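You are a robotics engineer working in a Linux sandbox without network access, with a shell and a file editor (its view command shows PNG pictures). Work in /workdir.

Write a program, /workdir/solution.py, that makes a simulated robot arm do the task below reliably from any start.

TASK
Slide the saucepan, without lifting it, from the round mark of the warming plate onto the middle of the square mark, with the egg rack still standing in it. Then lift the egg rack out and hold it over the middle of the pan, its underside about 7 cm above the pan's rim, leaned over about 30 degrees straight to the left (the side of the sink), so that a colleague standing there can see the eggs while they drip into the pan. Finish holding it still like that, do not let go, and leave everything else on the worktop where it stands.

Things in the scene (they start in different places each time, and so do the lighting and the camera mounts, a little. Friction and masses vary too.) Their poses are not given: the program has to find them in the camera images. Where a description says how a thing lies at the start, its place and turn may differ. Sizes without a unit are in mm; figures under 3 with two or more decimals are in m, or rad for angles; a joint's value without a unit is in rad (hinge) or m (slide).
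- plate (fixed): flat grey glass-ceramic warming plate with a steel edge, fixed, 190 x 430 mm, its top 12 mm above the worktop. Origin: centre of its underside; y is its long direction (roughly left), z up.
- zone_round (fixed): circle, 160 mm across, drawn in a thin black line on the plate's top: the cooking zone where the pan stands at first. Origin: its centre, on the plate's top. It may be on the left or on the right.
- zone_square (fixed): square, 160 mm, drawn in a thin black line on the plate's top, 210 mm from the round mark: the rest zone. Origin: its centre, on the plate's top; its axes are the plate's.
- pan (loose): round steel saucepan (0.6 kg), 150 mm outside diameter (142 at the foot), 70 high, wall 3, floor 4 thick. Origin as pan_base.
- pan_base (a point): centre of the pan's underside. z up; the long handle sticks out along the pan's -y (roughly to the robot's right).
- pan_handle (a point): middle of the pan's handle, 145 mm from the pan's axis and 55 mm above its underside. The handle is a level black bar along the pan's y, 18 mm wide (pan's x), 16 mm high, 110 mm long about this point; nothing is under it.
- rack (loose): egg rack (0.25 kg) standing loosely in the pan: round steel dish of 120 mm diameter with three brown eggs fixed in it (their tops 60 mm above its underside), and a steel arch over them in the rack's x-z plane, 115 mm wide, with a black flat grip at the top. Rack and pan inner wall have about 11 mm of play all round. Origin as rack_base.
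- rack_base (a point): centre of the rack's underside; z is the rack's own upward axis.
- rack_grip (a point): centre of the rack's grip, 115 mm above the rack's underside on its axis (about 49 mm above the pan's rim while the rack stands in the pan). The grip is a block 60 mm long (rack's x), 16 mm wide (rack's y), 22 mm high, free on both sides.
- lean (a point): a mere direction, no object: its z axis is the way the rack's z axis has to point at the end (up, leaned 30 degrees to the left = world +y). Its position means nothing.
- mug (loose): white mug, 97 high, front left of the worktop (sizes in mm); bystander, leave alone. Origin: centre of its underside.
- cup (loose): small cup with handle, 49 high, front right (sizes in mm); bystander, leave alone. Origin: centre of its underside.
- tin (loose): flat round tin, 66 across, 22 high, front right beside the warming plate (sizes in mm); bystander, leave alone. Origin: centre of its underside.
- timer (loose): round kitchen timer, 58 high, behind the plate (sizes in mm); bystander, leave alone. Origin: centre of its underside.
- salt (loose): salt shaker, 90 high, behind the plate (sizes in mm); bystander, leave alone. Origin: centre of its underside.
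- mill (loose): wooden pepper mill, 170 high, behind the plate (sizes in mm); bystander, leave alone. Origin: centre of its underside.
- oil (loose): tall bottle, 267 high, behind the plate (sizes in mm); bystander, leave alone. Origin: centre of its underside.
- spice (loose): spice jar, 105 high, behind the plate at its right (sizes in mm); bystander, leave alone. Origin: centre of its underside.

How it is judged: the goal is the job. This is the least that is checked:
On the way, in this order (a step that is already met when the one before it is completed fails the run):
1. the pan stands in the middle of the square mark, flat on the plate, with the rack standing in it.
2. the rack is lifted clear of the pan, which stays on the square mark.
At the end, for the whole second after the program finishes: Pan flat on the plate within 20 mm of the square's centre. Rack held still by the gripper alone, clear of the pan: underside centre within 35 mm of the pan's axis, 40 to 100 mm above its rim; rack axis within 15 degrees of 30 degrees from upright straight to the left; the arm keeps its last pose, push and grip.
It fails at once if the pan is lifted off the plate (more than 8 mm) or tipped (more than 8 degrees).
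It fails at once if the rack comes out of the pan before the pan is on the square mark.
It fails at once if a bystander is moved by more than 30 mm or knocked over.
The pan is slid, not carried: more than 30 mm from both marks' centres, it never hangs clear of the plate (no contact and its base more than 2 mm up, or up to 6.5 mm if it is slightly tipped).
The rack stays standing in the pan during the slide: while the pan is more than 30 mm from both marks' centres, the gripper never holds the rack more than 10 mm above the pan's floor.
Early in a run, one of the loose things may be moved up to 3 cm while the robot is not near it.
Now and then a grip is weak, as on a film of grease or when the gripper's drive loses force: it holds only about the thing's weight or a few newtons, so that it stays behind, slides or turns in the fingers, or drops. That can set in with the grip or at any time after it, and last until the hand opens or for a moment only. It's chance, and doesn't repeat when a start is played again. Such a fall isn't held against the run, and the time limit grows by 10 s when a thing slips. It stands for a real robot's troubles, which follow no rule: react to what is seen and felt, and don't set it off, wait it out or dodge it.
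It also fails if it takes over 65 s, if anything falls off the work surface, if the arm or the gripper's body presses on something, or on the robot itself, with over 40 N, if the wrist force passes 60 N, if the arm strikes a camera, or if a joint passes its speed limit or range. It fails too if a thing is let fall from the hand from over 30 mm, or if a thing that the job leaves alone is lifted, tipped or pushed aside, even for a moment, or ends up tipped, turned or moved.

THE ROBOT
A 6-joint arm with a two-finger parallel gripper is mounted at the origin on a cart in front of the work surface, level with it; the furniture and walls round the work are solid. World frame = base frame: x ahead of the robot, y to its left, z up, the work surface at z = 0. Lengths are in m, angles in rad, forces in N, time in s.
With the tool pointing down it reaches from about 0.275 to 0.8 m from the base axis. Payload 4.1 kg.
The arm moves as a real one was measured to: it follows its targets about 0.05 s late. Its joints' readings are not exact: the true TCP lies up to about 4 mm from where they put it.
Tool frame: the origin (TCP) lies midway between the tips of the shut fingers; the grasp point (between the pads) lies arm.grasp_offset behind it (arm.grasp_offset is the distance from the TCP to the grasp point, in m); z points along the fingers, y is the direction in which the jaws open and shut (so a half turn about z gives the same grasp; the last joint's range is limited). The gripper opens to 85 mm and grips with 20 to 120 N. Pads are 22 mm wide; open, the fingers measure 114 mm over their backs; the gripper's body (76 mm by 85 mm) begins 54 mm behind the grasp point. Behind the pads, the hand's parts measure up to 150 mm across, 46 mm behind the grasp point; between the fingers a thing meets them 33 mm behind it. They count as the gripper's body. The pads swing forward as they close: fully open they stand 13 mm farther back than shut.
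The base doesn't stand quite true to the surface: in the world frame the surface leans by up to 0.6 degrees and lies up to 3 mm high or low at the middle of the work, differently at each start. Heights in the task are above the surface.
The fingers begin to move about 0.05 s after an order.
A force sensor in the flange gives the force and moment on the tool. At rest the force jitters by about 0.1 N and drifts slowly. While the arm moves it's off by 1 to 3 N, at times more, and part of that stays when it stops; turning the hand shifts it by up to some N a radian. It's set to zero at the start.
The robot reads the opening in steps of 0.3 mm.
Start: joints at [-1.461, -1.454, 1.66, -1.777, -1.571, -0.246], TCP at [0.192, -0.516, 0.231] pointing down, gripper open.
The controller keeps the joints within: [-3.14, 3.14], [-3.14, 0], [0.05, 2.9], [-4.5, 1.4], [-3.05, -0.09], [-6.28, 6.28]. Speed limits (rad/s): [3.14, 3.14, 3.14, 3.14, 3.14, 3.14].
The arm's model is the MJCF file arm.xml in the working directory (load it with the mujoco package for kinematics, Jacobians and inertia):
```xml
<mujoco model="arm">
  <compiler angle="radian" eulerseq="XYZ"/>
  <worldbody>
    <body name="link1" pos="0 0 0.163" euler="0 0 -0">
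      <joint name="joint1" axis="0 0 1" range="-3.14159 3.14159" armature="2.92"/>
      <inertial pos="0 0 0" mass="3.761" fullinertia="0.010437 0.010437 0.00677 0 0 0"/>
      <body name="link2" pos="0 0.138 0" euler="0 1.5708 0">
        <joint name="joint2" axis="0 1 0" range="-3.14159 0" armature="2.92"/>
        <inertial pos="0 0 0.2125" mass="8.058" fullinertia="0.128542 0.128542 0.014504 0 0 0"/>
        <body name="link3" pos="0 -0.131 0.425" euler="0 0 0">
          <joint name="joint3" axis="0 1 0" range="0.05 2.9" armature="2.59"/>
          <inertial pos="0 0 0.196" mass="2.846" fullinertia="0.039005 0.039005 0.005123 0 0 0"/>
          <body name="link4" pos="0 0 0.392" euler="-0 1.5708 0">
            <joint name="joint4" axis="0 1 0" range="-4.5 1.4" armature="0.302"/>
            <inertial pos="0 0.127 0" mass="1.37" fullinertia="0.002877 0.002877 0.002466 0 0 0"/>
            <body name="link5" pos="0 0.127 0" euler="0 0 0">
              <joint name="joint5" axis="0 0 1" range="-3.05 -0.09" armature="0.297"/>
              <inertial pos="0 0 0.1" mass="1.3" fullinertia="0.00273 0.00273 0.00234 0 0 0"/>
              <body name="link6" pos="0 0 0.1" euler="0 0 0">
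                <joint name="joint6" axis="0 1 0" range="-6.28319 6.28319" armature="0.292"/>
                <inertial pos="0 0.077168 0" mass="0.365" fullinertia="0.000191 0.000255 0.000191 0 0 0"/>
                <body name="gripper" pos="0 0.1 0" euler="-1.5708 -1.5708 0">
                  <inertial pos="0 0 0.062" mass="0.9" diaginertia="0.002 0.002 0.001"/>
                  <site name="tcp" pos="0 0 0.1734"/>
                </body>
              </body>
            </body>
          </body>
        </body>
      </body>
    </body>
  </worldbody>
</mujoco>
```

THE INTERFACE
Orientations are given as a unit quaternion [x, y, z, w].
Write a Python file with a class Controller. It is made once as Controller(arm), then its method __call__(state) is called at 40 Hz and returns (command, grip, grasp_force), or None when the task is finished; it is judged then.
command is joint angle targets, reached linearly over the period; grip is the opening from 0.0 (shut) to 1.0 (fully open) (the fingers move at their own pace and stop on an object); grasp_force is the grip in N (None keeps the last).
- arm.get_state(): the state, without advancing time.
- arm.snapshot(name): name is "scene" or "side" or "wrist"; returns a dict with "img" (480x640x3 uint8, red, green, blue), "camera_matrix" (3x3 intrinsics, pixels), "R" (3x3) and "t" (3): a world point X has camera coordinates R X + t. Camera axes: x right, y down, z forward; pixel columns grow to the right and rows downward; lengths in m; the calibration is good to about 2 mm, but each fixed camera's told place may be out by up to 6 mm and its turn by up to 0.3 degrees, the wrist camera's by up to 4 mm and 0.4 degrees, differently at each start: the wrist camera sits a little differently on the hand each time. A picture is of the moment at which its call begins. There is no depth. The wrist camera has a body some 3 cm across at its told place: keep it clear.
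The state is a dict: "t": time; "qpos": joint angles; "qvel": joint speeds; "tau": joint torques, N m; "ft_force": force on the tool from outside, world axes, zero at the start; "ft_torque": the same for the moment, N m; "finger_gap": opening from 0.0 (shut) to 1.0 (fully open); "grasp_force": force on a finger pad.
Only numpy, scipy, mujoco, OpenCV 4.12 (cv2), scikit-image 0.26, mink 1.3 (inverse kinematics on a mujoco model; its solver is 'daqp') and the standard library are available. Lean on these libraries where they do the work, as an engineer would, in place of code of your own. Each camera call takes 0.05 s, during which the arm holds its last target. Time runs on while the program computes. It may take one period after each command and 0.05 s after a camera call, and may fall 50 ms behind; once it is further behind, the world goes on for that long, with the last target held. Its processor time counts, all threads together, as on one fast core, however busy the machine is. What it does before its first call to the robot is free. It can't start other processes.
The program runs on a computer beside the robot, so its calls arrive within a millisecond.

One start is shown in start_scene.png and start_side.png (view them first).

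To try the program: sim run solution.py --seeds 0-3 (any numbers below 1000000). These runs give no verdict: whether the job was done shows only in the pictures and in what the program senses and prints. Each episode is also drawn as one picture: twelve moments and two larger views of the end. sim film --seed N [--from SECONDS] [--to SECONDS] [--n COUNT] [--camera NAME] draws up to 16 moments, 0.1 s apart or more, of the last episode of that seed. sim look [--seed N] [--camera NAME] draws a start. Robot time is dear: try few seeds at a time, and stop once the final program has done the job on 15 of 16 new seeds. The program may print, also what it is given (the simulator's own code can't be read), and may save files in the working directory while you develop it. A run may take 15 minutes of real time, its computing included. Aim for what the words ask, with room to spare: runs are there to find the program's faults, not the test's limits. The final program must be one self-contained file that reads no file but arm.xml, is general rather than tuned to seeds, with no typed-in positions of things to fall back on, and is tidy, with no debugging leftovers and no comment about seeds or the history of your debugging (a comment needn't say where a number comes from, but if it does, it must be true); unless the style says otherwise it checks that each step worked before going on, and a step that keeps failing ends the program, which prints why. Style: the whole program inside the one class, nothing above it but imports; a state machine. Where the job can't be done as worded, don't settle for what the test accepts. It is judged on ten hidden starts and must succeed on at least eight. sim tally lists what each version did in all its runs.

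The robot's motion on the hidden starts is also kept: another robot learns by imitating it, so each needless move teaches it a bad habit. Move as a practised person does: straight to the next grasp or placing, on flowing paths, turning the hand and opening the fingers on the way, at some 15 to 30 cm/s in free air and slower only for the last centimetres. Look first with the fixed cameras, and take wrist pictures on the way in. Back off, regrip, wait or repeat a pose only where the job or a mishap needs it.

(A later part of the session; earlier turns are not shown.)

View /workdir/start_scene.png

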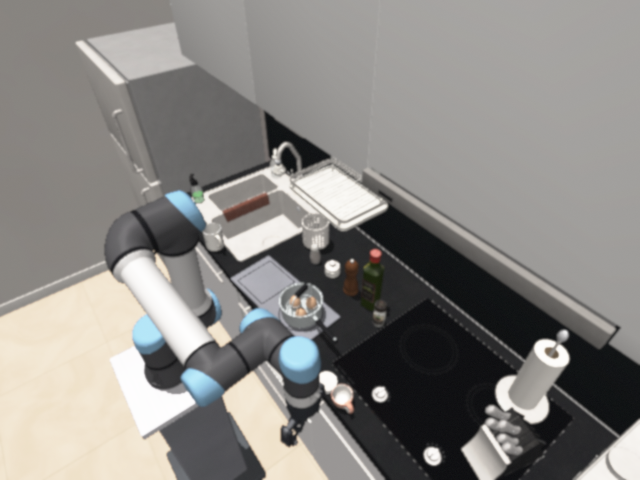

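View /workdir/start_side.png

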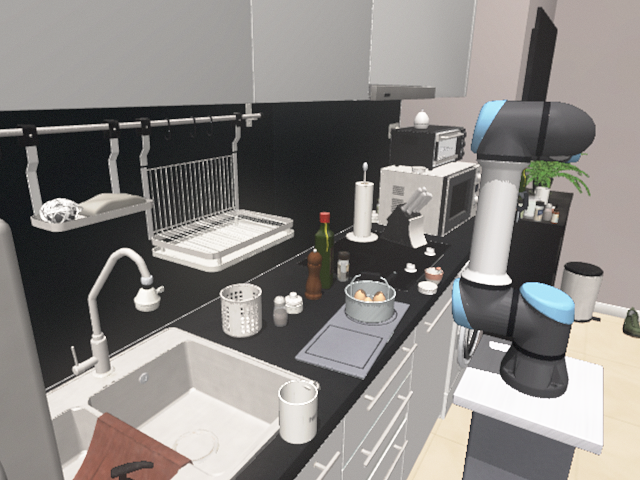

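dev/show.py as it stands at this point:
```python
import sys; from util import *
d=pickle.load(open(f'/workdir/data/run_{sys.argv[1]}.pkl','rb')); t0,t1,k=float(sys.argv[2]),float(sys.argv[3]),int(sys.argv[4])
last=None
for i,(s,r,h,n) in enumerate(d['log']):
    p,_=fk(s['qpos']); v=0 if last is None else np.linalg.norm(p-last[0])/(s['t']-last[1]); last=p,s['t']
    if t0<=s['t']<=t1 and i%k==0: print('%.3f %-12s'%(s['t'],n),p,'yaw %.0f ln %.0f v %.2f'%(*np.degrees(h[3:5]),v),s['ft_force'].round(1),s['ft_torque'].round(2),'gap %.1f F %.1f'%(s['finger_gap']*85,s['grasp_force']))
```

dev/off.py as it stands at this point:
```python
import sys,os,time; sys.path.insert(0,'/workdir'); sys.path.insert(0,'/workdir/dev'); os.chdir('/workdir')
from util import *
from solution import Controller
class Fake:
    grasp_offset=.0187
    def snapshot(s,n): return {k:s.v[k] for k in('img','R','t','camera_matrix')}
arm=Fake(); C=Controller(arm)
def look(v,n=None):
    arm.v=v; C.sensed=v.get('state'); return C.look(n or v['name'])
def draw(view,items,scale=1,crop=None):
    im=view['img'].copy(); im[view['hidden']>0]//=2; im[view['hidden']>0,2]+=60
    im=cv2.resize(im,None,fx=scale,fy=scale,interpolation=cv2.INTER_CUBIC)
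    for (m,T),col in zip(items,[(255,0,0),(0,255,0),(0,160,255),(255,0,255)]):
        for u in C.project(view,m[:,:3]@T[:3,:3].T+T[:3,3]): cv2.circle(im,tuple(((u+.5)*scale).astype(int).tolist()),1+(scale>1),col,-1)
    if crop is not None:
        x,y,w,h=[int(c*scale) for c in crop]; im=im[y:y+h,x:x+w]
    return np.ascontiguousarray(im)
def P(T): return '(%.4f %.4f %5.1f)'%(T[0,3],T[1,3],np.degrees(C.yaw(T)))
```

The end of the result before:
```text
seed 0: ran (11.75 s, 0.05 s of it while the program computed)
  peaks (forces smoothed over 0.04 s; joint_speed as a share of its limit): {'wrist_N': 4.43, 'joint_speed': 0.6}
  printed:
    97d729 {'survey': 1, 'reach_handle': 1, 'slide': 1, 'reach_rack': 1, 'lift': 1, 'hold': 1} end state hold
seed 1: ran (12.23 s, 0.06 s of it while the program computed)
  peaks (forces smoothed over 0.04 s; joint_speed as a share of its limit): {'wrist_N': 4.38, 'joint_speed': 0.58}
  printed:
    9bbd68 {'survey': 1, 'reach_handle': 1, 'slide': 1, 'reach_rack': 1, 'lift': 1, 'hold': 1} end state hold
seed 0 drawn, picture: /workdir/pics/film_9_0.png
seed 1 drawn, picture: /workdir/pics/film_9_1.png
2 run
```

View /workdir/pics/film_9_0.png

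```bash
cd /workdir/dev; python show.py 97d729 1.8 12 3; python show.py 9bbd68 3.7 6.6 2
cat > sheet.py <<'E'
from off import *
rows=[]
for h in sys.argv[1:]:
    d=pickle.load(open(f'data/run_{h}.pkl','rb')); ims=[]
    for i,p in enumerate(d['pics']):
        if i<2: continue
        v=look(p); F=[f for f in d['fits'] if f[0]==i][-3:]
        print(h,i,p['name'],p['st'],'%.2f'%p['state']['t'],[(len(f[1]),P(f[2]),round(float(f[3]),2)) for f in F])
        it=[(f[1],f[2]) for f in F]
        if p['name']!='wrist':
            u=C.project(v,d['square'][None,:3,3]+[0,0,.08])[0]; im=draw(v,it,3,(u[0]-107,u[1]-80,640/3+.1,160))[:480,:640]
        else: im=draw(v,it)
        ims.append(im)
    print('  square',P(d['square']),'side',P(d['sqs']))
    while len(ims)%4: ims.append(np.zeros_like(ims[0]))
    rows+=[np.hstack(ims[k:k+4]) for k in range(0,len(ims),4)]
save('pics/o.png',cv2.resize(np.vstack(rows),None,fx=.75,fy=.75,interpolation=cv2.INTER_AREA))
E
python sheet.py 97d729 9bbd68
```

View /workdir/pics/o.png

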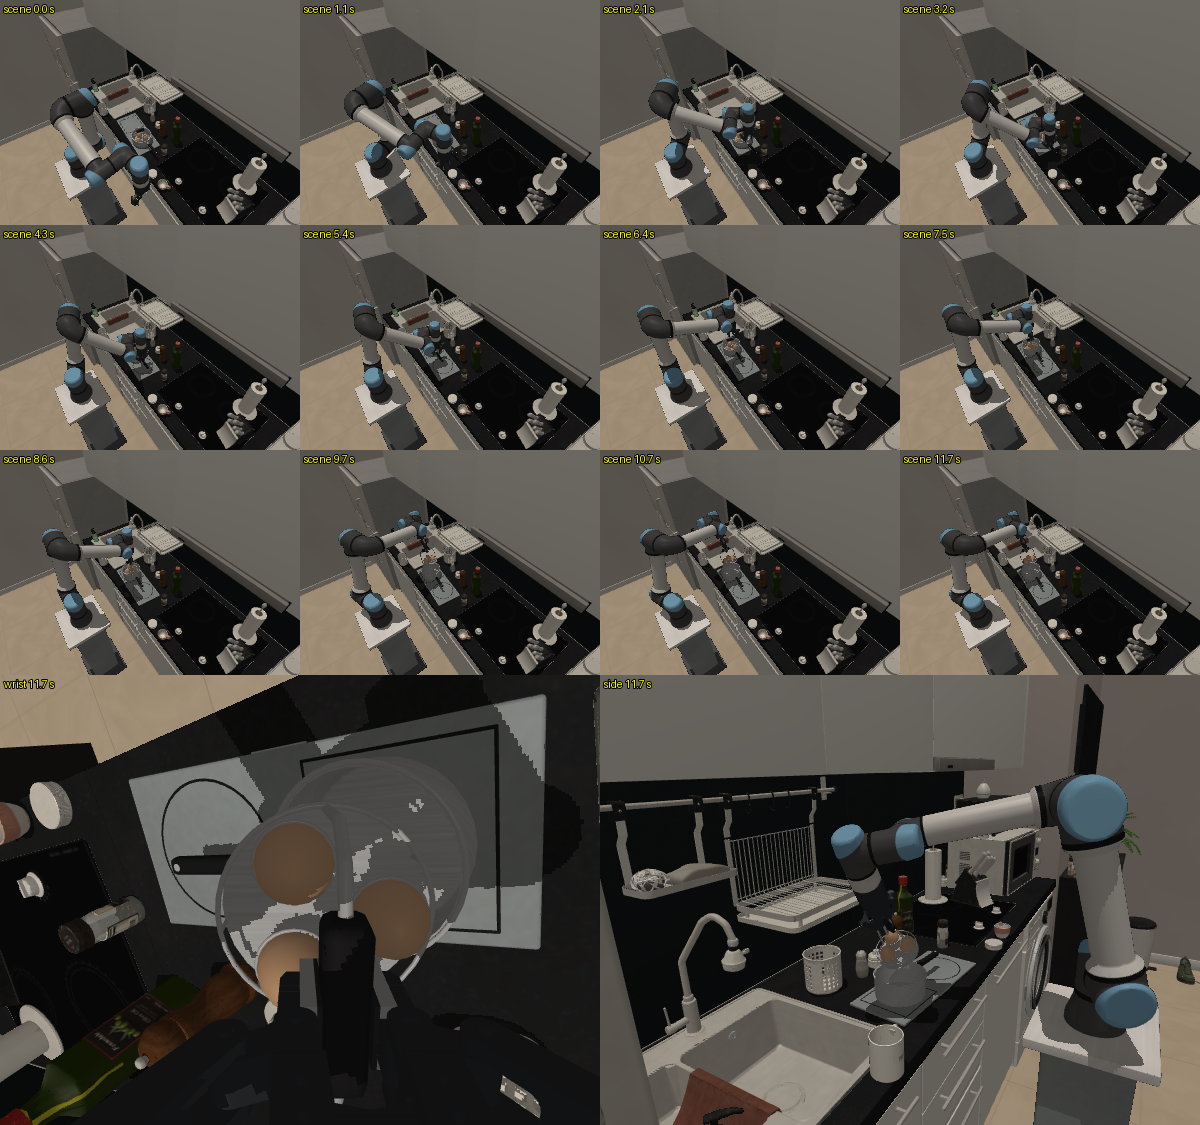

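```text
1.800 reach_handle [ 0.4288 -0.2286  0.1802] yaw -88 ln 0 v 0.31 [ 0.7 -0.3 -0.3] [-0.02 -0.05 -0.01] gap 41.9 F 0.0
1.875 reach_handle [ 0.4418 -0.2129  0.1698] yaw -89 ln 0 v 0.30 [ 1.7 -0.3 -0.2] [ 0.03 -0.08 -0.01] gap 41.9 F 0.0
1.950 reach_handle [ 0.4536 -0.1985  0.16  ] yaw -90 ln 0 v 0.27 [ 2.8  0.2 -0.7] [ 0.07 -0.11  0.  ] gap 41.9 F 0.0
2.025 reach_handle [ 0.4634 -0.1866  0.1513] yaw -91 ln 0 v 0.22 [ 2.5  0.5 -0.9] [ 0.09 -0.13 -0.  ] gap 41.9 F 0.0
2.100 reach_handle [ 0.4705 -0.1779  0.144 ] yaw -91 ln 0 v 0.16 [ 1.9  0.1 -0.1] [ 0.08 -0.15 -0.02] gap 41.9 F 0.0
2.175 reach_handle [ 0.4749 -0.1725  0.1385] yaw -91 ln 0 v 0.10 [ 1.5  0.1 -0.5] [ 0.08 -0.14 -0.  ] gap 41.9 F 0.0
2.300 reach_handle [ 0.4771 -0.1702  0.1347] yaw -91 ln 0 v 0.04 [1.3 0.1 0.5] [ 0.02 -0.06  0.  ] gap 41.9 F 0.0
2.375 reach_handle [ 0.4779 -0.1702  0.1314] yaw -91 ln 0 v 0.05 [ 1.  -0.5 -0. ] [ 0.03 -0.05 -0.  ] gap 41.9 F 0.0
2.450 reach_handle [ 0.4788 -0.1717  0.127 ] yaw -91 ln 0 v 0.07 [1.3 0.2 0.4] [ 0.01 -0.04  0.  ] gap 41.9 F 0.0
2.525 reach_handle [ 0.48   -0.1737  0.1203] yaw -90 ln 0 v 0.11 [ 1.  -0.7  0.9] [-0.02 -0.07 -0.01] gap 41.9 F 0.0
2.600 reach_handle [ 0.4811 -0.1756  0.1106] yaw -90 ln 0 v 0.14 [ 1.4 -1.1  0.5] [-0.05 -0.06  0.01] gap 41.9 F 0.0
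2.675 reach_handle [ 0.4816 -0.1766  0.0986] yaw -90 ln 0 v 0.17 [ 1.8 -0.3  0.1] [-0.05 -0.06  0.01] gap 41.9 F 0.0
2.750 reach_handle [ 0.4816 -0.1767  0.0856] yaw -90 ln 0 v 0.17 [ 1.7 -0.  -0.6] [-0.02 -0.07 -0.01] gap 41.9 F 0.0
2.825 reach_handle [ 0.4815 -0.1767  0.0734] yaw -90 ln 0 v 0.16 [ 1.4 -0.3 -0.2] [-0.02 -0.05 -0.  ] gap 41.9 F 0.0
2.900 reach_handle [ 0.4814 -0.1766  0.0633] yaw -90 ln 0 v 0.12 [ 2.  -0.8 -0.5] [-0.01 -0.06 -0.01] gap 41.9 F 0.0
2.975 reach_handle [ 0.4814 -0.1766  0.0563] yaw -90 ln 0 v 0.08 [ 1.6 -0.5 -0.7] [-0.01 -0.06  0.01] gap 41.9 F 0.0
3.050 reach_handle [ 0.4814 -0.1766  0.0526] yaw -90 ln 0 v 0.03 [ 2.  -0.7 -0.5] [-0.02 -0.09 -0.  ] gap 41.9 F 0.0
3.125 reach_handle [ 0.4814 -0.1766  0.0512] yaw -90 ln 0 v 0.01 [ 1.9 -0.4 -0.7] [-0.02 -0.07 -0.01] gap 36.1 F 0.0
3.200 reach_handle [ 0.4815 -0.1767  0.0512] yaw -90 ln 0 v 0.00 [ 1.7 -0.8 -0.2] [-0.02 -0.07  0.  ] gap 25.2 F 0.0
3.275 slide        [ 0.4816 -0.1767  0.0514] yaw -90 ln 0 v 0.01 [ 1.6 -0.5  0.4] [-0.08 -0.06  0.07] gap 17.2 F 42.8
3.350 slide        [ 0.4816 -0.1766  0.0514] yaw -90 ln 0 v 0.00 [ 1.5 -1.6  1.3] [-0.25 -0.04  0.08] gap 17.2 F 42.9
3.425 slide        [ 0.4817 -0.1761  0.0514] yaw -90 ln 0 v 0.01 [ 0.9 -2.8  1.4] [-0.49  0.06  0.07] gap 17.2 F 42.9
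3.500 slide        [ 0.4818 -0.1737  0.0513] yaw -90 ln 0 v 0.04 [ 1.4 -2.7  0.4] [-0.58 -0.03  0.05] gap 17.5 F 24.9
3.575 slide        [ 0.4822 -0.169   0.0513] yaw -91 ln 0 v 0.08 [ 1.2 -3.  -0. ] [-0.48 -0.01  0.03] gap 17.5 F 18.8
3.650 slide        [ 0.4828 -0.1616  0.0512] yaw -91 ln 0 v 0.11 [ 0.8 -2.7 -0.2] [-0.48 -0.    0.03] gap 17.5 F 18.4
3.725 slide        [ 0.4837 -0.1519  0.0512] yaw -91 ln 0 v 0.14 [ 0.7 -3.5  1.9] [-0.61 -0.03  0.01] gap 17.2 F 43.1
3.800 slide        [ 0.4847 -0.1403  0.0513] yaw -92 ln 0 v 0.16 [ 1.6 -3.3  2.8] [-0.54 -0.01  0.02] gap 17.2 F 43.2
3.875 slide        [ 0.4858 -0.1278  0.0513] yaw -92 ln 0 v 0.17 [ 1.8 -2.4  2.7] [-0.48 -0.02  0.01] gap 17.2 F 43.2
3.950 slide        [ 0.4868 -0.1151  0.0514] yaw -92 ln 0 v 0.17 [ 1.4 -2.4  2.6] [-0.48 -0.04  0.01] gap 17.2 F 43.2
4.025 slide        [ 0.4879 -0.1025  0.0515] yaw -93 ln 0 v 0.17 [ 1.2 -2.2  3.3] [-0.49 -0.02  0.02] gap 17.2 F 43.2
4.100 slide        [ 0.489  -0.0899  0.0516] yaw -93 ln 0 v 0.17 [ 1.6 -3.5  4. ] [-0.53 -0.04  0.01] gap 17.2 F 43.4
4.175 slide        [ 0.49   -0.0773  0.0516] yaw -93 ln 0 v 0.17 [ 1.4 -3.5  3.8] [-0.52 -0.05  0.02] gap 17.2 F 43.3
4.250 slide        [ 0.4911 -0.0647  0.0517] yaw -94 ln 0 v 0.17 [ 1.8 -3.3  3.9] [-0.49 -0.07  0.01] gap 17.2 F 43.3
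4.325 slide        [ 0.4921 -0.0521  0.0518] yaw -94 ln 0 v 0.17 [ 0.8 -2.8  3.2] [-0.5  -0.05  0.01] gap 17.2 F 43.3
4.400 slide        [ 0.4931 -0.0395  0.0518] yaw -94 ln 0 v 0.17 [ 1.  -2.7  3.6] [-0.5  -0.06  0.01] gap 17.2 F 43.3
4.475 slide        [ 0.4942 -0.0269  0.0519] yaw -95 ln 0 v 0.17 [ 1.8 -2.2  3.1] [-0.48 -0.07  0.01] gap 17.2 F 43.3
4.550 slide        [ 0.4952 -0.0144  0.052 ] yaw -95 ln 0 v 0.17 [ 2.1 -2.   3.3] [-0.45 -0.08  0.  ] gap 17.2 F 43.3
4.625 slide        [ 0.4962 -0.0026  0.052 ] yaw -95 ln 0 v 0.15 [ 2.1 -2.7  3.6] [-0.35 -0.1  -0.01] gap 17.2 F 43.3
4.700 slide        [0.497  0.0075 0.0521] yaw -96 ln 0 v 0.13 [ 1.6 -2.3  3.7] [-0.31 -0.11  0.01] gap 17.2 F 43.3
4.775 slide        [0.4976 0.0152 0.0521] yaw -96 ln 0 v 0.09 [ 1.4 -2.4  3.2] [-0.29 -0.1   0.01] gap 17.2 F 43.2
4.850 slide        [0.498  0.0203 0.0522] yaw -96 ln 0 v 0.06 [ 1.9 -2.4  2.6] [-0.29 -0.12 -0.  ] gap 17.2 F 43.2
4.925 slide        [0.4982 0.023  0.0522] yaw -96 ln 0 v 0.03 [ 1.8 -2.   2.6] [-0.33 -0.11  0.  ] gap 17.2 F 43.2
5.000 slide        [0.4983 0.0238 0.0522] yaw -96 ln 0 v 0.01 [ 1.5 -2.4  2.3] [-0.37 -0.11  0.01] gap 17.2 F 43.1
5.075 slide        [0.4983 0.0239 0.0522] yaw -96 ln 0 v 0.00 [ 1.6 -2.4  2.3] [-0.31 -0.08  0.01] gap 17.2 F 43.2
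5.200 reach_rack   [0.4981 0.024  0.052 ] yaw -96 ln 0 v 0.00 [ 1.5 -1.  -0.4] [-0.03 -0.07  0.  ] gap 30.4 F 0.0
5.275 reach_rack   [0.498  0.024  0.0524] yaw -96 ln 0 v 0.01 [ 1.8 -1.2 -0.7] [-0.02 -0.08  0.01] gap 41.1 F 0.0
5.350 reach_rack   [0.4979 0.024  0.0552] yaw -96 ln 0 v 0.05 [ 2.1 -0.5 -0.7] [-0.02 -0.08  0.  ] gap 41.9 F 0.0
5.425 reach_rack   [0.4978 0.024  0.0623] yaw -96 ln 0 v 0.12 [ 1.8 -0.9 -1.7] [-0.03 -0.08  0.  ] gap 41.9 F 0.0
5.500 reach_rack   [0.4978 0.024  0.0742] yaw -96 ln 0 v 0.18 [ 1.4 -1.1 -1.4] [-0.02 -0.08  0.  ] gap 41.9 F 0.0
5.575 reach_rack   [0.4979 0.024  0.0899] yaw -96 ln 0 v 0.22 [ 1.8 -0.7 -0.4] [-0.02 -0.1   0.01] gap 41.9 F 0.0
5.650 reach_rack   [0.4981 0.0243 0.1069] yaw -97 ln 0 v 0.23 [ 1.4 -1.   0.3] [-0.07 -0.08  0.01] gap 41.9 F 0.0
5.725 reach_rack   [0.4983 0.0255 0.1241] yaw -99 ln 0 v 0.23 [ 2.7 -1.9  0.6] [-0.08 -0.09 -0.  ] gap 41.9 F 0.0
5.800 reach_rack   [0.4985 0.0282 0.1411] yaw -102 ln 0 v 0.23 [ 2.4 -1.5 -0.2] [-0.09 -0.07 -0.  ] gap 41.9 F 0.0
5.875 reach_rack   [0.4989 0.0328 0.1579] yaw -107 ln 0 v 0.23 [ 2.7 -2.4  0.5] [-0.1  -0.09 -0.  ] gap 41.9 F 0.0
5.950 reach_rack   [0.4996 0.0392 0.1729] yaw -113 ln 0 v 0.21 [ 3.8 -1.9  1.2] [-0.1  -0.1   0.01] gap 41.9 F 0.0
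6.025 reach_rack   [0.5003 0.0471 0.184 ] yaw -120 ln 0 v 0.17 [ 3.  -1.8  1.6] [-0.09 -0.1   0.01] gap 41.9 F 0.0
6.100 reach_rack   [0.5011 0.0559 0.1903] yaw -127 ln 0 v 0.14 [ 3.6 -2.   1.3] [-0.08 -0.12 -0.01] gap 41.9 F 0.0
6.175 reach_rack   [0.5018 0.0651 0.1924] yaw -135 ln 0 v 0.12 [ 3.  -3.4  1.4] [-0.11 -0.15  0.01] gap 41.9 F 0.0
6.250 reach_rack   [0.5024 0.0742 0.1925] yaw -142 ln 0 v 0.12 [ 3.1 -3.9  0.2] [-0.13 -0.13  0.01] gap 41.9 F 0.0
6.325 reach_rack   [0.5031 0.0833 0.1924] yaw -149 ln 0 v 0.12 [ 3.1 -4.9  0.7] [-0.13 -0.14  0.02] gap 41.9 F 0.0
6.400 reach_rack   [0.5039 0.0923 0.1923] yaw -156 ln 0 v 0.12 [ 3.5 -5.  -0.6] [-0.16 -0.14  0.02] gap 41.9 F 0.0
6.475 reach_rack   [0.5046 0.1014 0.1923] yaw -163 ln 0 v 0.12 [ 3.4 -5.3  0.2] [-0.18 -0.15  0.03] gap 41.9 F 0.0
6.550 reach_rack   [0.5054 0.1105 0.1923] yaw -170 ln 0 v 0.12 [ 2.7 -6.9 -0.4] [-0.21 -0.12  0.04] gap 41.9 F 0.0
6.625 reach_rack   [0.5062 0.1196 0.1923] yaw -177 ln 0 v 0.12 [ 3.  -6.7  0. ] [-0.21 -0.13  0.04] gap 41.9 F 0.0
6.700 reach_rack   [0.5069 0.1282 0.1923] yaw -183 ln 0 v 0.11 [ 4.5 -7.1  0.4] [-0.2  -0.14  0.04] gap 41.9 F 0.0
6.775 reach_rack   [0.5075 0.1359 0.1923] yaw -188 ln 0 v 0.10 [ 2.8 -7.6 -0.2] [-0.2  -0.11  0.04] gap 41.9 F 0.0
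6.850 reach_rack   [0.508  0.1419 0.1923] yaw -192 ln 0 v 0.07 [ 3.6 -7.6  0.5] [-0.2  -0.1   0.06] gap 41.9 F 0.0
6.975 reach_rack   [0.5084 0.147  0.1923] yaw -194 ln 0 v 0.03 [ 2.3 -8.7  0. ] [-0.34 -0.08  0.07] gap 41.9 F 0.0
7.050 reach_rack   [0.5087 0.1483 0.192 ] yaw -194 ln 0 v 0.02 [ 2.3 -8.3  0.6] [-0.23 -0.07  0.07] gap 47.9 F 0.0
7.125 reach_rack   [0.5093 0.1483 0.1904] yaw -195 ln 0 v 0.03 [ 2.  -7.7  1.1] [-0.21 -0.07  0.05] gap 50.1 F 0.0
7.200 reach_rack   [0.5104 0.1466 0.186 ] yaw -194 ln 0 v 0.08 [ 2.3 -7.6  0.7] [-0.23 -0.08  0.05] gap 50.1 F 0.0
7.275 reach_rack   [0.5116 0.1442 0.1784] yaw -194 ln 0 v 0.12 [ 2.6 -8.5  0.4] [-0.29 -0.11  0.07] gap 50.1 F 0.0
7.350 reach_rack   [0.5125 0.1424 0.1678] yaw -194 ln 0 v 0.15 [ 3.2 -8.3  1.2] [-0.32 -0.11  0.06] gap 50.1 F 0.0
7.425 reach_rack   [0.5128 0.1416 0.1553] yaw -194 ln 0 v 0.17 [ 2.  -7.9  0. ] [-0.29 -0.11  0.06] gap 50.1 F 0.0
7.500 reach_rack   [0.5127 0.1415 0.1424] yaw -194 ln 0 v 0.17 [ 2.5 -8.   0.1] [-0.27 -0.09  0.06] gap 50.1 F 0.0
7.575 reach_rack   [0.5126 0.1416 0.1307] yaw -194 ln 0 v 0.15 [ 2.7 -7.9 -1.1] [-0.26 -0.1   0.06] gap 50.1 F 0.0
7.650 reach_rack   [0.5126 0.1416 0.1216] yaw -194 ln 0 v 0.11 [ 2.2 -8.5 -0.7] [-0.28 -0.1   0.07] gap 50.1 F 0.0
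7.725 reach_rack   [0.5125 0.1416 0.1157] yaw -194 ln 0 v 0.06 [ 2.1 -7.9 -1. ] [-0.26 -0.1   0.07] gap 50.1 F 0.0
7.800 reach_rack   [0.5126 0.1416 0.1129] yaw -194 ln 0 v 0.03 [ 2.7 -7.8 -0.5] [-0.27 -0.1   0.07] gap 50.1 F 0.0
7.875 reach_rack   [0.5126 0.1416 0.1121] yaw -194 ln 0 v 0.00 [ 2.7 -7.9 -0.3] [-0.28 -0.11  0.07] gap 40.5 F 0.0
7.950 reach_rack   [0.5127 0.1416 0.1122] yaw -194 ln 0 v 0.00 [ 2.7 -8.   0.1] [-0.27 -0.11  0.07] gap 29.3 F 0.0
8.025 reach_rack   [0.5127 0.1416 0.1123] yaw -194 ln 0 v 0.00 [  2.1 -13.2   1.1] [-1.19 -0.01  0.06] gap 18.1 F 0.8
8.100 lift         [0.5128 0.1416 0.1124] yaw -194 ln 0 v 0.00 [ 2.9 -7.7  0.9] [-0.19 -0.13  0.07] gap 15.1 F 60.4
8.175 lift         [0.5127 0.1416 0.1125] yaw -194 ln 0 v 0.00 [ 2.9 -7.8 -1.8] [-0.24 -0.18  0.07] gap 15.1 F 60.0
8.250 lift         [0.5125 0.1416 0.1133] yaw -194 ln 0 v 0.02 [ 2.4 -8.5 -3.2] [-0.28 -0.11  0.06] gap 15.1 F 59.8
8.325 lift         [0.5124 0.1416 0.1155] yaw -194 ln 0 v 0.04 [ 2.4 -9.  -3.3] [-0.28 -0.12  0.06] gap 15.1 F 59.8
8.400 lift         [0.5124 0.1416 0.1196] yaw -194 ln 0 v 0.06 [ 2.3 -8.2 -3.6] [-0.26 -0.11  0.06] gap 15.1 F 59.8
8.475 lift         [0.5125 0.1415 0.1256] yaw -194 ln 0 v 0.09 [ 2.3 -8.4 -3.7] [-0.28 -0.13  0.06] gap 15.1 F 59.8
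8.550 lift         [0.5126 0.1415 0.1337] yaw -194 ln 0 v 0.12 [ 2.3 -8.2 -4.1] [-0.25 -0.11  0.06] gap 15.1 F 59.8
8.625 lift         [0.513  0.1413 0.1437] yaw -194 ln 0 v 0.14 [ 2.3 -9.  -4.4] [-0.26 -0.1   0.07] gap 15.1 F 59.8
8.700 lift         [0.5135 0.141  0.1554] yaw -194 ln 0 v 0.16 [ 2.4 -8.5 -3.4] [-0.26 -0.1   0.06] gap 15.1 F 59.8
8.775 lift         [0.5142 0.1406 0.1682] yaw -194 ln 0 v 0.17 [ 3.7 -8.3 -3.6] [-0.27 -0.12  0.06] gap 15.1 F 59.8
8.850 lift         [0.5149 0.1403 0.1815] yaw -194 ln 0 v 0.18 [ 2. -8. -4.] [-0.28 -0.12  0.07] gap 15.1 F 59.8
8.925 lift         [0.5156 0.1403 0.1948] yaw -194 ln 1 v 0.18 [ 2.1 -8.8 -2.6] [-0.3  -0.13  0.07] gap 15.1 F 59.8
9.000 lift         [0.516  0.141  0.2073] yaw -194 ln 2 v 0.16 [ 2.2 -9.4 -2.5] [-0.31 -0.12  0.06] gap 15.1 F 59.8
9.075 lift         [0.5163 0.1427 0.2186] yaw -194 ln 3 v 0.15 [ 2.4 -9.4 -2.4] [-0.27 -0.14  0.06] gap 15.1 F 59.9
9.150 lift         [0.5164 0.1455 0.2282] yaw -194 ln 6 v 0.13 [ 2.9 -8.8 -2.2] [-0.18 -0.12  0.06] gap 15.1 F 59.9
9.225 lift         [0.5164 0.1493 0.2355] yaw -194 ln 8 v 0.10 [ 2.  -9.2 -2.7] [-0.08 -0.1   0.08] gap 15.1 F 59.9
9.300 lift         [0.5164 0.1541 0.2405] yaw -194 ln 12 v 0.09 [ 2.4 -9.  -2.4] [ 0.07 -0.11  0.07] gap 15.1 F 59.9
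9.375 lift         [0.5164 0.1594 0.2432] yaw -194 ln 15 v 0.08 [ 2.4 -8.7 -1.6] [ 0.24 -0.09  0.07] gap 15.1 F 59.9
9.450 lift         [0.5164 0.165  0.2439] yaw -194 ln 18 v 0.07 [ 2.6 -8.3 -1.3] [ 0.41 -0.1   0.08] gap 15.1 F 59.9
9.525 lift         [0.5163 0.1704 0.2429] yaw -194 ln 22 v 0.07 [ 2.5 -7.9 -1.9] [ 0.6  -0.09  0.09] gap 15.1 F 59.9
9.600 lift         [0.5163 0.1754 0.2412] yaw -194 ln 24 v 0.07 [ 3.2 -8.5 -0.9] [ 0.76 -0.09  0.08] gap 15.1 F 59.9
9.675 lift         [0.5163 0.1797 0.2393] yaw -194 ln 27 v 0.06 [ 2.7 -8.4 -1.2] [ 0.9  -0.09  0.1 ] gap 15.1 F 59.9
9.750 lift         [0.5163 0.183  0.2376] yaw -194 ln 28 v 0.05 [ 2.3 -8.1 -1.7] [ 1.01 -0.09  0.09] gap 15.1 F 59.9
9.825 lift         [0.5163 0.1854 0.2363] yaw -194 ln 29 v 0.03 [ 2.9 -7.7 -1.6] [ 1.07 -0.09  0.11] gap 15.1 F 59.9
9.900 lift         [0.5163 0.1869 0.2356] yaw -194 ln 30 v 0.02 [ 2.1 -7.6 -1.5] [ 1.1  -0.08  0.09] gap 15.1 F 59.9
9.975 lift         [0.5163 0.1876 0.2351] yaw -194 ln 30 v 0.01 [ 2.  -8.  -1.3] [ 1.1  -0.07  0.09] gap 15.1 F 59.9
10.050 hold         [0.5163 0.1878 0.235 ] yaw -194 ln 30 v 0.00 [ 2.1 -8.1 -1.5] [ 1.1  -0.08  0.09] gap 15.1 F 59.9
10.125 hold         [0.5163 0.1878 0.235 ] yaw -194 ln 30 v 0.00 [ 2.4 -7.9 -1.4] [ 1.08 -0.08  0.09] gap 15.1 F 59.9
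10.200 hold         [0.5163 0.1877 0.2351] yaw -194 ln 30 v 0.00 [ 2.3 -8.3 -1.2] [ 1.08 -0.08  0.09] gap 15.1 F 59.9
3.708 slide        [ 0.5078 -0.0485  0.0514] yaw -90 ln 0 v 0.00 [-0.2  0.1  0.5] [ 0.03 -0.   -0.07] gap 17.2 F 38.2
3.758 slide        [ 0.5079 -0.0486  0.0514] yaw -90 ln 0 v 0.00 [-0.5  0.8  0.8] [ 0.27  0.02 -0.15] gap 17.2 F 38.6
3.808 slide        [ 0.5079 -0.0487  0.0514] yaw -90 ln 0 v 0.01 [-0.6  3.3  1.8] [ 0.8  -0.03 -0.1 ] gap 17.2 F 39.1
3.858 slide        [ 0.508  -0.0496  0.0514] yaw -90 ln 0 v 0.02 [-0.9  3.6  2.4] [ 0.86  0.08 -0.04] gap 17.2 F 39.7
3.908 slide        [ 0.5081 -0.0513  0.0514] yaw -90 ln 0 v 0.04 [-1.6  3.5  2.8] [ 0.88  0.13 -0.02] gap 17.2 F 39.9
3.958 slide        [ 0.5083 -0.0541  0.0514] yaw -90 ln 0 v 0.06 [-1.6  3.6  1.7] [ 0.87  0.13 -0.01] gap 17.2 F 39.9
4.008 slide        [ 0.5086 -0.0581  0.0514] yaw -90 ln 0 v 0.09 [-1.6  4.   1.6] [ 0.89  0.16 -0.03] gap 17.2 F 39.9
4.058 slide        [ 0.509  -0.0632  0.0514] yaw -90 ln 0 v 0.11 [-0.8  3.8  2.2] [ 0.87  0.15 -0.01] gap 17.2 F 39.9
4.108 slide        [ 0.5095 -0.0695  0.0514] yaw -90 ln 0 v 0.13 [-0.5  3.6  2.1] [ 0.86  0.15 -0.01] gap 17.2 F 39.9
4.158 slide        [ 0.5101 -0.0766  0.0514] yaw -90 ln 0 v 0.15 [-1.   3.1  2.6] [ 0.8   0.15 -0.02] gap 17.2 F 39.9
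4.208 slide        [ 0.5107 -0.0845  0.0514] yaw -90 ln 0 v 0.16 [-0.8  2.5  1.9] [ 0.77  0.14 -0.02] gap 17.2 F 39.9
4.258 slide        [ 0.5113 -0.0928  0.0514] yaw -90 ln 0 v 0.17 [-0.9  1.8  2.5] [ 0.7   0.14 -0.01] gap 17.2 F 39.9
4.308 slide        [ 0.5119 -0.1012  0.0513] yaw -90 ln 0 v 0.17 [-0.2  2.1  1.4] [ 0.66  0.13 -0.03] gap 17.2 F 39.8
4.358 slide        [ 0.5126 -0.1096  0.0513] yaw -90 ln 0 v 0.17 [-0.4  2.3  2.3] [ 0.67  0.15 -0.02] gap 17.2 F 39.8
4.408 slide        [ 0.5132 -0.118   0.0513] yaw -90 ln 0 v 0.17 [-1.4  2.5  2.7] [ 0.66  0.15 -0.03] gap 17.2 F 39.8
4.458 slide        [ 0.5138 -0.1263  0.0513] yaw -90 ln 0 v 0.17 [-1.2  2.3  2.1] [ 0.66  0.15 -0.01] gap 17.2 F 39.8
4.508 slide        [ 0.5145 -0.1347  0.0513] yaw -90 ln 0 v 0.17 [-1.1  2.6  1.8] [ 0.67  0.15 -0.01] gap 17.2 F 39.8
4.558 slide        [ 0.5151 -0.1431  0.0513] yaw -90 ln 0 v 0.17 [-0.7  2.4  2.3] [ 0.67  0.15 -0.03] gap 17.2 F 39.8
4.608 slide        [ 0.5158 -0.1514  0.0514] yaw -90 ln 0 v 0.17 [-0.7  2.3  2.4] [ 0.67  0.16 -0.03] gap 17.2 F 39.8
4.658 slide        [ 0.5164 -0.1598  0.0514] yaw -90 ln 0 v 0.17 [-0.6  2.   1.5] [ 0.66  0.16 -0.02] gap 17.2 F 39.8
4.708 slide        [ 0.517  -0.1682  0.0514] yaw -90 ln 0 v 0.17 [-0.4  1.5  1.6] [ 0.7   0.16 -0.02] gap 17.2 F 39.8
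4.758 slide        [ 0.5177 -0.1765  0.0514] yaw -90 ln 0 v 0.17 [-0.8  2.   2.5] [ 0.7   0.16 -0.02] gap 17.2 F 39.9
4.808 slide        [ 0.5183 -0.1849  0.0514] yaw -90 ln 0 v 0.17 [-1.1  2.5  2.5] [ 0.69  0.16 -0.03] gap 17.2 F 39.8
4.858 slide        [ 0.519  -0.1932  0.0514] yaw -90 ln 0 v 0.17 [-0.8  2.8  2.2] [ 0.69  0.15 -0.02] gap 17.2 F 39.8
4.908 slide        [ 0.5196 -0.2016  0.0514] yaw -90 ln 0 v 0.17 [-1.4  2.2  1.9] [ 0.7   0.17 -0.01] gap 17.2 F 39.8
4.958 slide        [ 0.5203 -0.21    0.0514] yaw -90 ln 0 v 0.17 [-1.8  1.8  2.2] [ 0.69  0.16 -0.01] gap 17.2 F 39.9
5.008 slide        [ 0.5209 -0.2182  0.0514] yaw -90 ln 0 v 0.17 [-1.4  2.3  2.6] [ 0.65  0.16 -0.02] gap 17.2 F 39.8
5.058 slide        [ 0.5215 -0.2262  0.0514] yaw -90 ln 0 v 0.16 [-1.8  2.   2.2] [ 0.59  0.15 -0.03] gap 17.2 F 39.8
5.108 slide        [ 0.522  -0.2335  0.0514] yaw -90 ln 0 v 0.14 [-0.9  1.7  2.5] [ 0.54  0.18 -0.03] gap 17.2 F 39.8
5.158 slide        [ 0.5225 -0.24    0.0514] yaw -90 ln 0 v 0.12 [-1.2  1.   2.5] [ 0.53  0.15 -0.04] gap 17.2 F 39.8
5.208 slide        [ 0.5229 -0.2454  0.0515] yaw -90 ln 0 v 0.10 [-0.7  1.6  2.4] [ 0.51  0.16 -0.02] gap 17.2 F 39.8
5.258 slide        [ 0.5233 -0.2496  0.0515] yaw -90 ln 0 v 0.08 [-1.1  2.   2.5] [ 0.55  0.16 -0.03] gap 17.2 F 39.9
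5.308 slide        [ 0.5235 -0.2527  0.0515] yaw -90 ln 0 v 0.06 [-1.3  1.8  3. ] [ 0.56  0.17 -0.04] gap 17.2 F 39.9
5.358 slide        [ 0.5237 -0.2546  0.0515] yaw -90 ln 0 v 0.03 [-1.1  1.5  2.8] [ 0.57  0.15 -0.02] gap 17.2 F 39.9
5.408 slide        [ 0.5237 -0.2557  0.0515] yaw -90 ln 0 v 0.02 [-1.2  1.5  2.5] [ 0.59  0.14 -0.03] gap 17.2 F 39.9
5.458 slide        [ 0.5238 -0.2561  0.0516] yaw -90 ln 0 v 0.01 [-1.   1.9  2.4] [ 0.63  0.13 -0.03] gap 17.2 F 39.8
5.508 slide        [ 0.5238 -0.2561  0.0516] yaw -90 ln 0 v 0.00 [-0.8  1.8  2.3] [ 0.57  0.08 -0.04] gap 17.2 F 39.8
5.608 slide        [ 0.5237 -0.2562  0.0515] yaw -90 ln 0 v 0.00 [-1.2 -0.3  0.3] [-0.01 -0.01 -0.01] gap 23.3 F 0.0
5.658 reach_rack   [ 0.5237 -0.2562  0.0515] yaw -90 ln 0 v 0.00 [-1.4 -0.3  0.4] [ 0.    0.01 -0.03] gap 30.7 F 0.0
5.708 reach_rack   [ 0.5237 -0.2562  0.0516] yaw -90 ln 0 v 0.00 [-1.2 -0.4 -0.3] [-0.    0.   -0.03] gap 38.0 F 0.0
5.758 reach_rack   [ 0.5236 -0.2562  0.0524] yaw -90 ln 0 v 0.02 [-1.1 -0.2 -0.6] [-0.   -0.01 -0.01] gap 41.9 F 0.0
5.808 reach_rack   [ 0.5235 -0.2561  0.0545] yaw -90 ln 0 v 0.05 [-1.3 -0.6 -1.3] [-0. -0. -0.] gap 41.9 F 0.0
5.858 reach_rack   [ 0.5235 -0.2561  0.0584] yaw -90 ln 0 v 0.09 [-0.8 -0.6 -1.3] [-0.   -0.01 -0.02] gap 41.9 F 0.0
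5.908 reach_rack   [ 0.5235 -0.2561  0.0644] yaw -90 ln 0 v 0.13 [-1.3  0.3 -1.6] [ 0.   -0.   -0.02] gap 41.9 F 0.0
5.958 reach_rack   [ 0.5235 -0.2561  0.0725] yaw -90 ln 0 v 0.17 [-1.5 -0.5 -1.6] [-0.   -0.01 -0.01] gap 41.9 F 0.0
6.008 reach_rack   [ 0.5235 -0.2561  0.0822] yaw -90 ln 0 v 0.20 [-1.  -0.3 -0.7] [-0.   -0.02 -0.01] gap 41.9 F 0.0
6.058 reach_rack   [ 0.5236 -0.2561  0.093 ] yaw -91 ln 0 v 0.22 [-0.5 -0.8  0.1] [-0.   -0.02 -0.  ] gap 41.9 F 0.0
6.108 reach_rack   [ 0.5237 -0.2559  0.1042] yaw -91 ln 0 v 0.22 [-1.2  0.2 -0.2] [-0.03 -0.01 -0.02] gap 41.9 F 0.0
6.158 reach_rack   [ 0.5237 -0.2553  0.1154] yaw -92 ln 0 v 0.22 [-0.4 -0.5 -0.7] [-0.03 -0.01 -0.01] gap 41.9 F 0.0
6.208 reach_rack   [ 0.5237 -0.2541  0.1265] yaw -94 ln 0 v 0.22 [-1.1 -0.5  0.3] [-0.05 -0.   -0.01] gap 41.9 F 0.0
6.258 reach_rack   [ 0.5238 -0.2522  0.1376] yaw -97 ln 0 v 0.23 [-1.  -0.2  0.3] [-0.05 -0.01 -0.01] gap 41.9 F 0.0
6.308 reach_rack   [ 0.5238 -0.2495  0.1487] yaw -100 ln 0 v 0.23 [-1.  -1.2 -0.4] [-0.04 -0.01 -0.01] gap 41.9 F 0.0
6.358 reach_rack   [ 0.5239 -0.246   0.1595] yaw -104 ln 0 v 0.23 [-1.4 -0.4 -0.1] [-0.05 -0.   -0.01] gap 41.9 F 0.0
6.408 reach_rack   [ 0.524  -0.2418  0.1695] yaw -108 ln 0 v 0.21 [-1.1 -0.3  1.2] [-0.04 -0.01 -0.01] gap 41.9 F 0.0
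6.458 reach_rack   [ 0.5241 -0.237   0.178 ] yaw -113 ln 0 v 0.19 [-1.8 -1.   0.2] [-0.03 -0.01 -0.02] gap 41.9 F 0.0
6.508 reach_rack   [ 0.5242 -0.2316  0.1845] yaw -117 ln 0 v 0.16 [-1.7 -1.2  0.9] [-0.02  0.01 -0.02] gap 41.9 F 0.0
6.558 reach_rack   [ 0.5243 -0.226   0.189 ] yaw -122 ln 0 v 0.14 [-2.4 -0.2  1. ] [-0.01  0.   -0.03] gap 41.9 F 0.0
97d729 2 wrist reach_handle 2.17 [(113, '(0.4819 -0.0517  -0.2)', 0.54), (104, '(0.5109 0.1483  -5.9)', 0.42)]
97d729 3 side slide 5.08 [(80, '(0.5049 0.1502  -5.9)', 0.31)]
97d729 4 wrist reach_rack 6.90 [(80, '(0.5164 0.1395  -5.9)', 0.25), (62, '(0.5127 0.1416 -14.1)', 0.5)]
97d729 5 wrist hold 10.25 []
97d729 6 side hold 10.25 []
97d729 7 wrist end 10.25 []
97d729 8 side end 10.25 []
  square (0.5109 0.1483  -5.9) side (0.5033 0.1594  -6.2)
9bbd68 2 wrist reach_handle 2.58 [(113, '(0.5082 0.0766  -0.2)', 0.58), (104, '(0.5241 -0.1312   5.3)', 0.63)]
9bbd68 3 side slide 5.53 [(80, '(0.5217 -0.1370   5.3)', 0.21)]
9bbd68 4 wrist reach_rack 7.38 [(80, '(0.5248 -0.1399  -0.2)', 0.43), (62, '(0.5271 -0.1411 -11.2)', 0.42)]
9bbd68 5 wrist hold 10.73 []
9bbd68 6 side hold 10.73 []
9bbd68 7 wrist end 10.73 []
9bbd68 8 side end 10.73 []
  square (0.5241 -0.1312   5.3) side (0.5172 -0.1319   5.4)
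```

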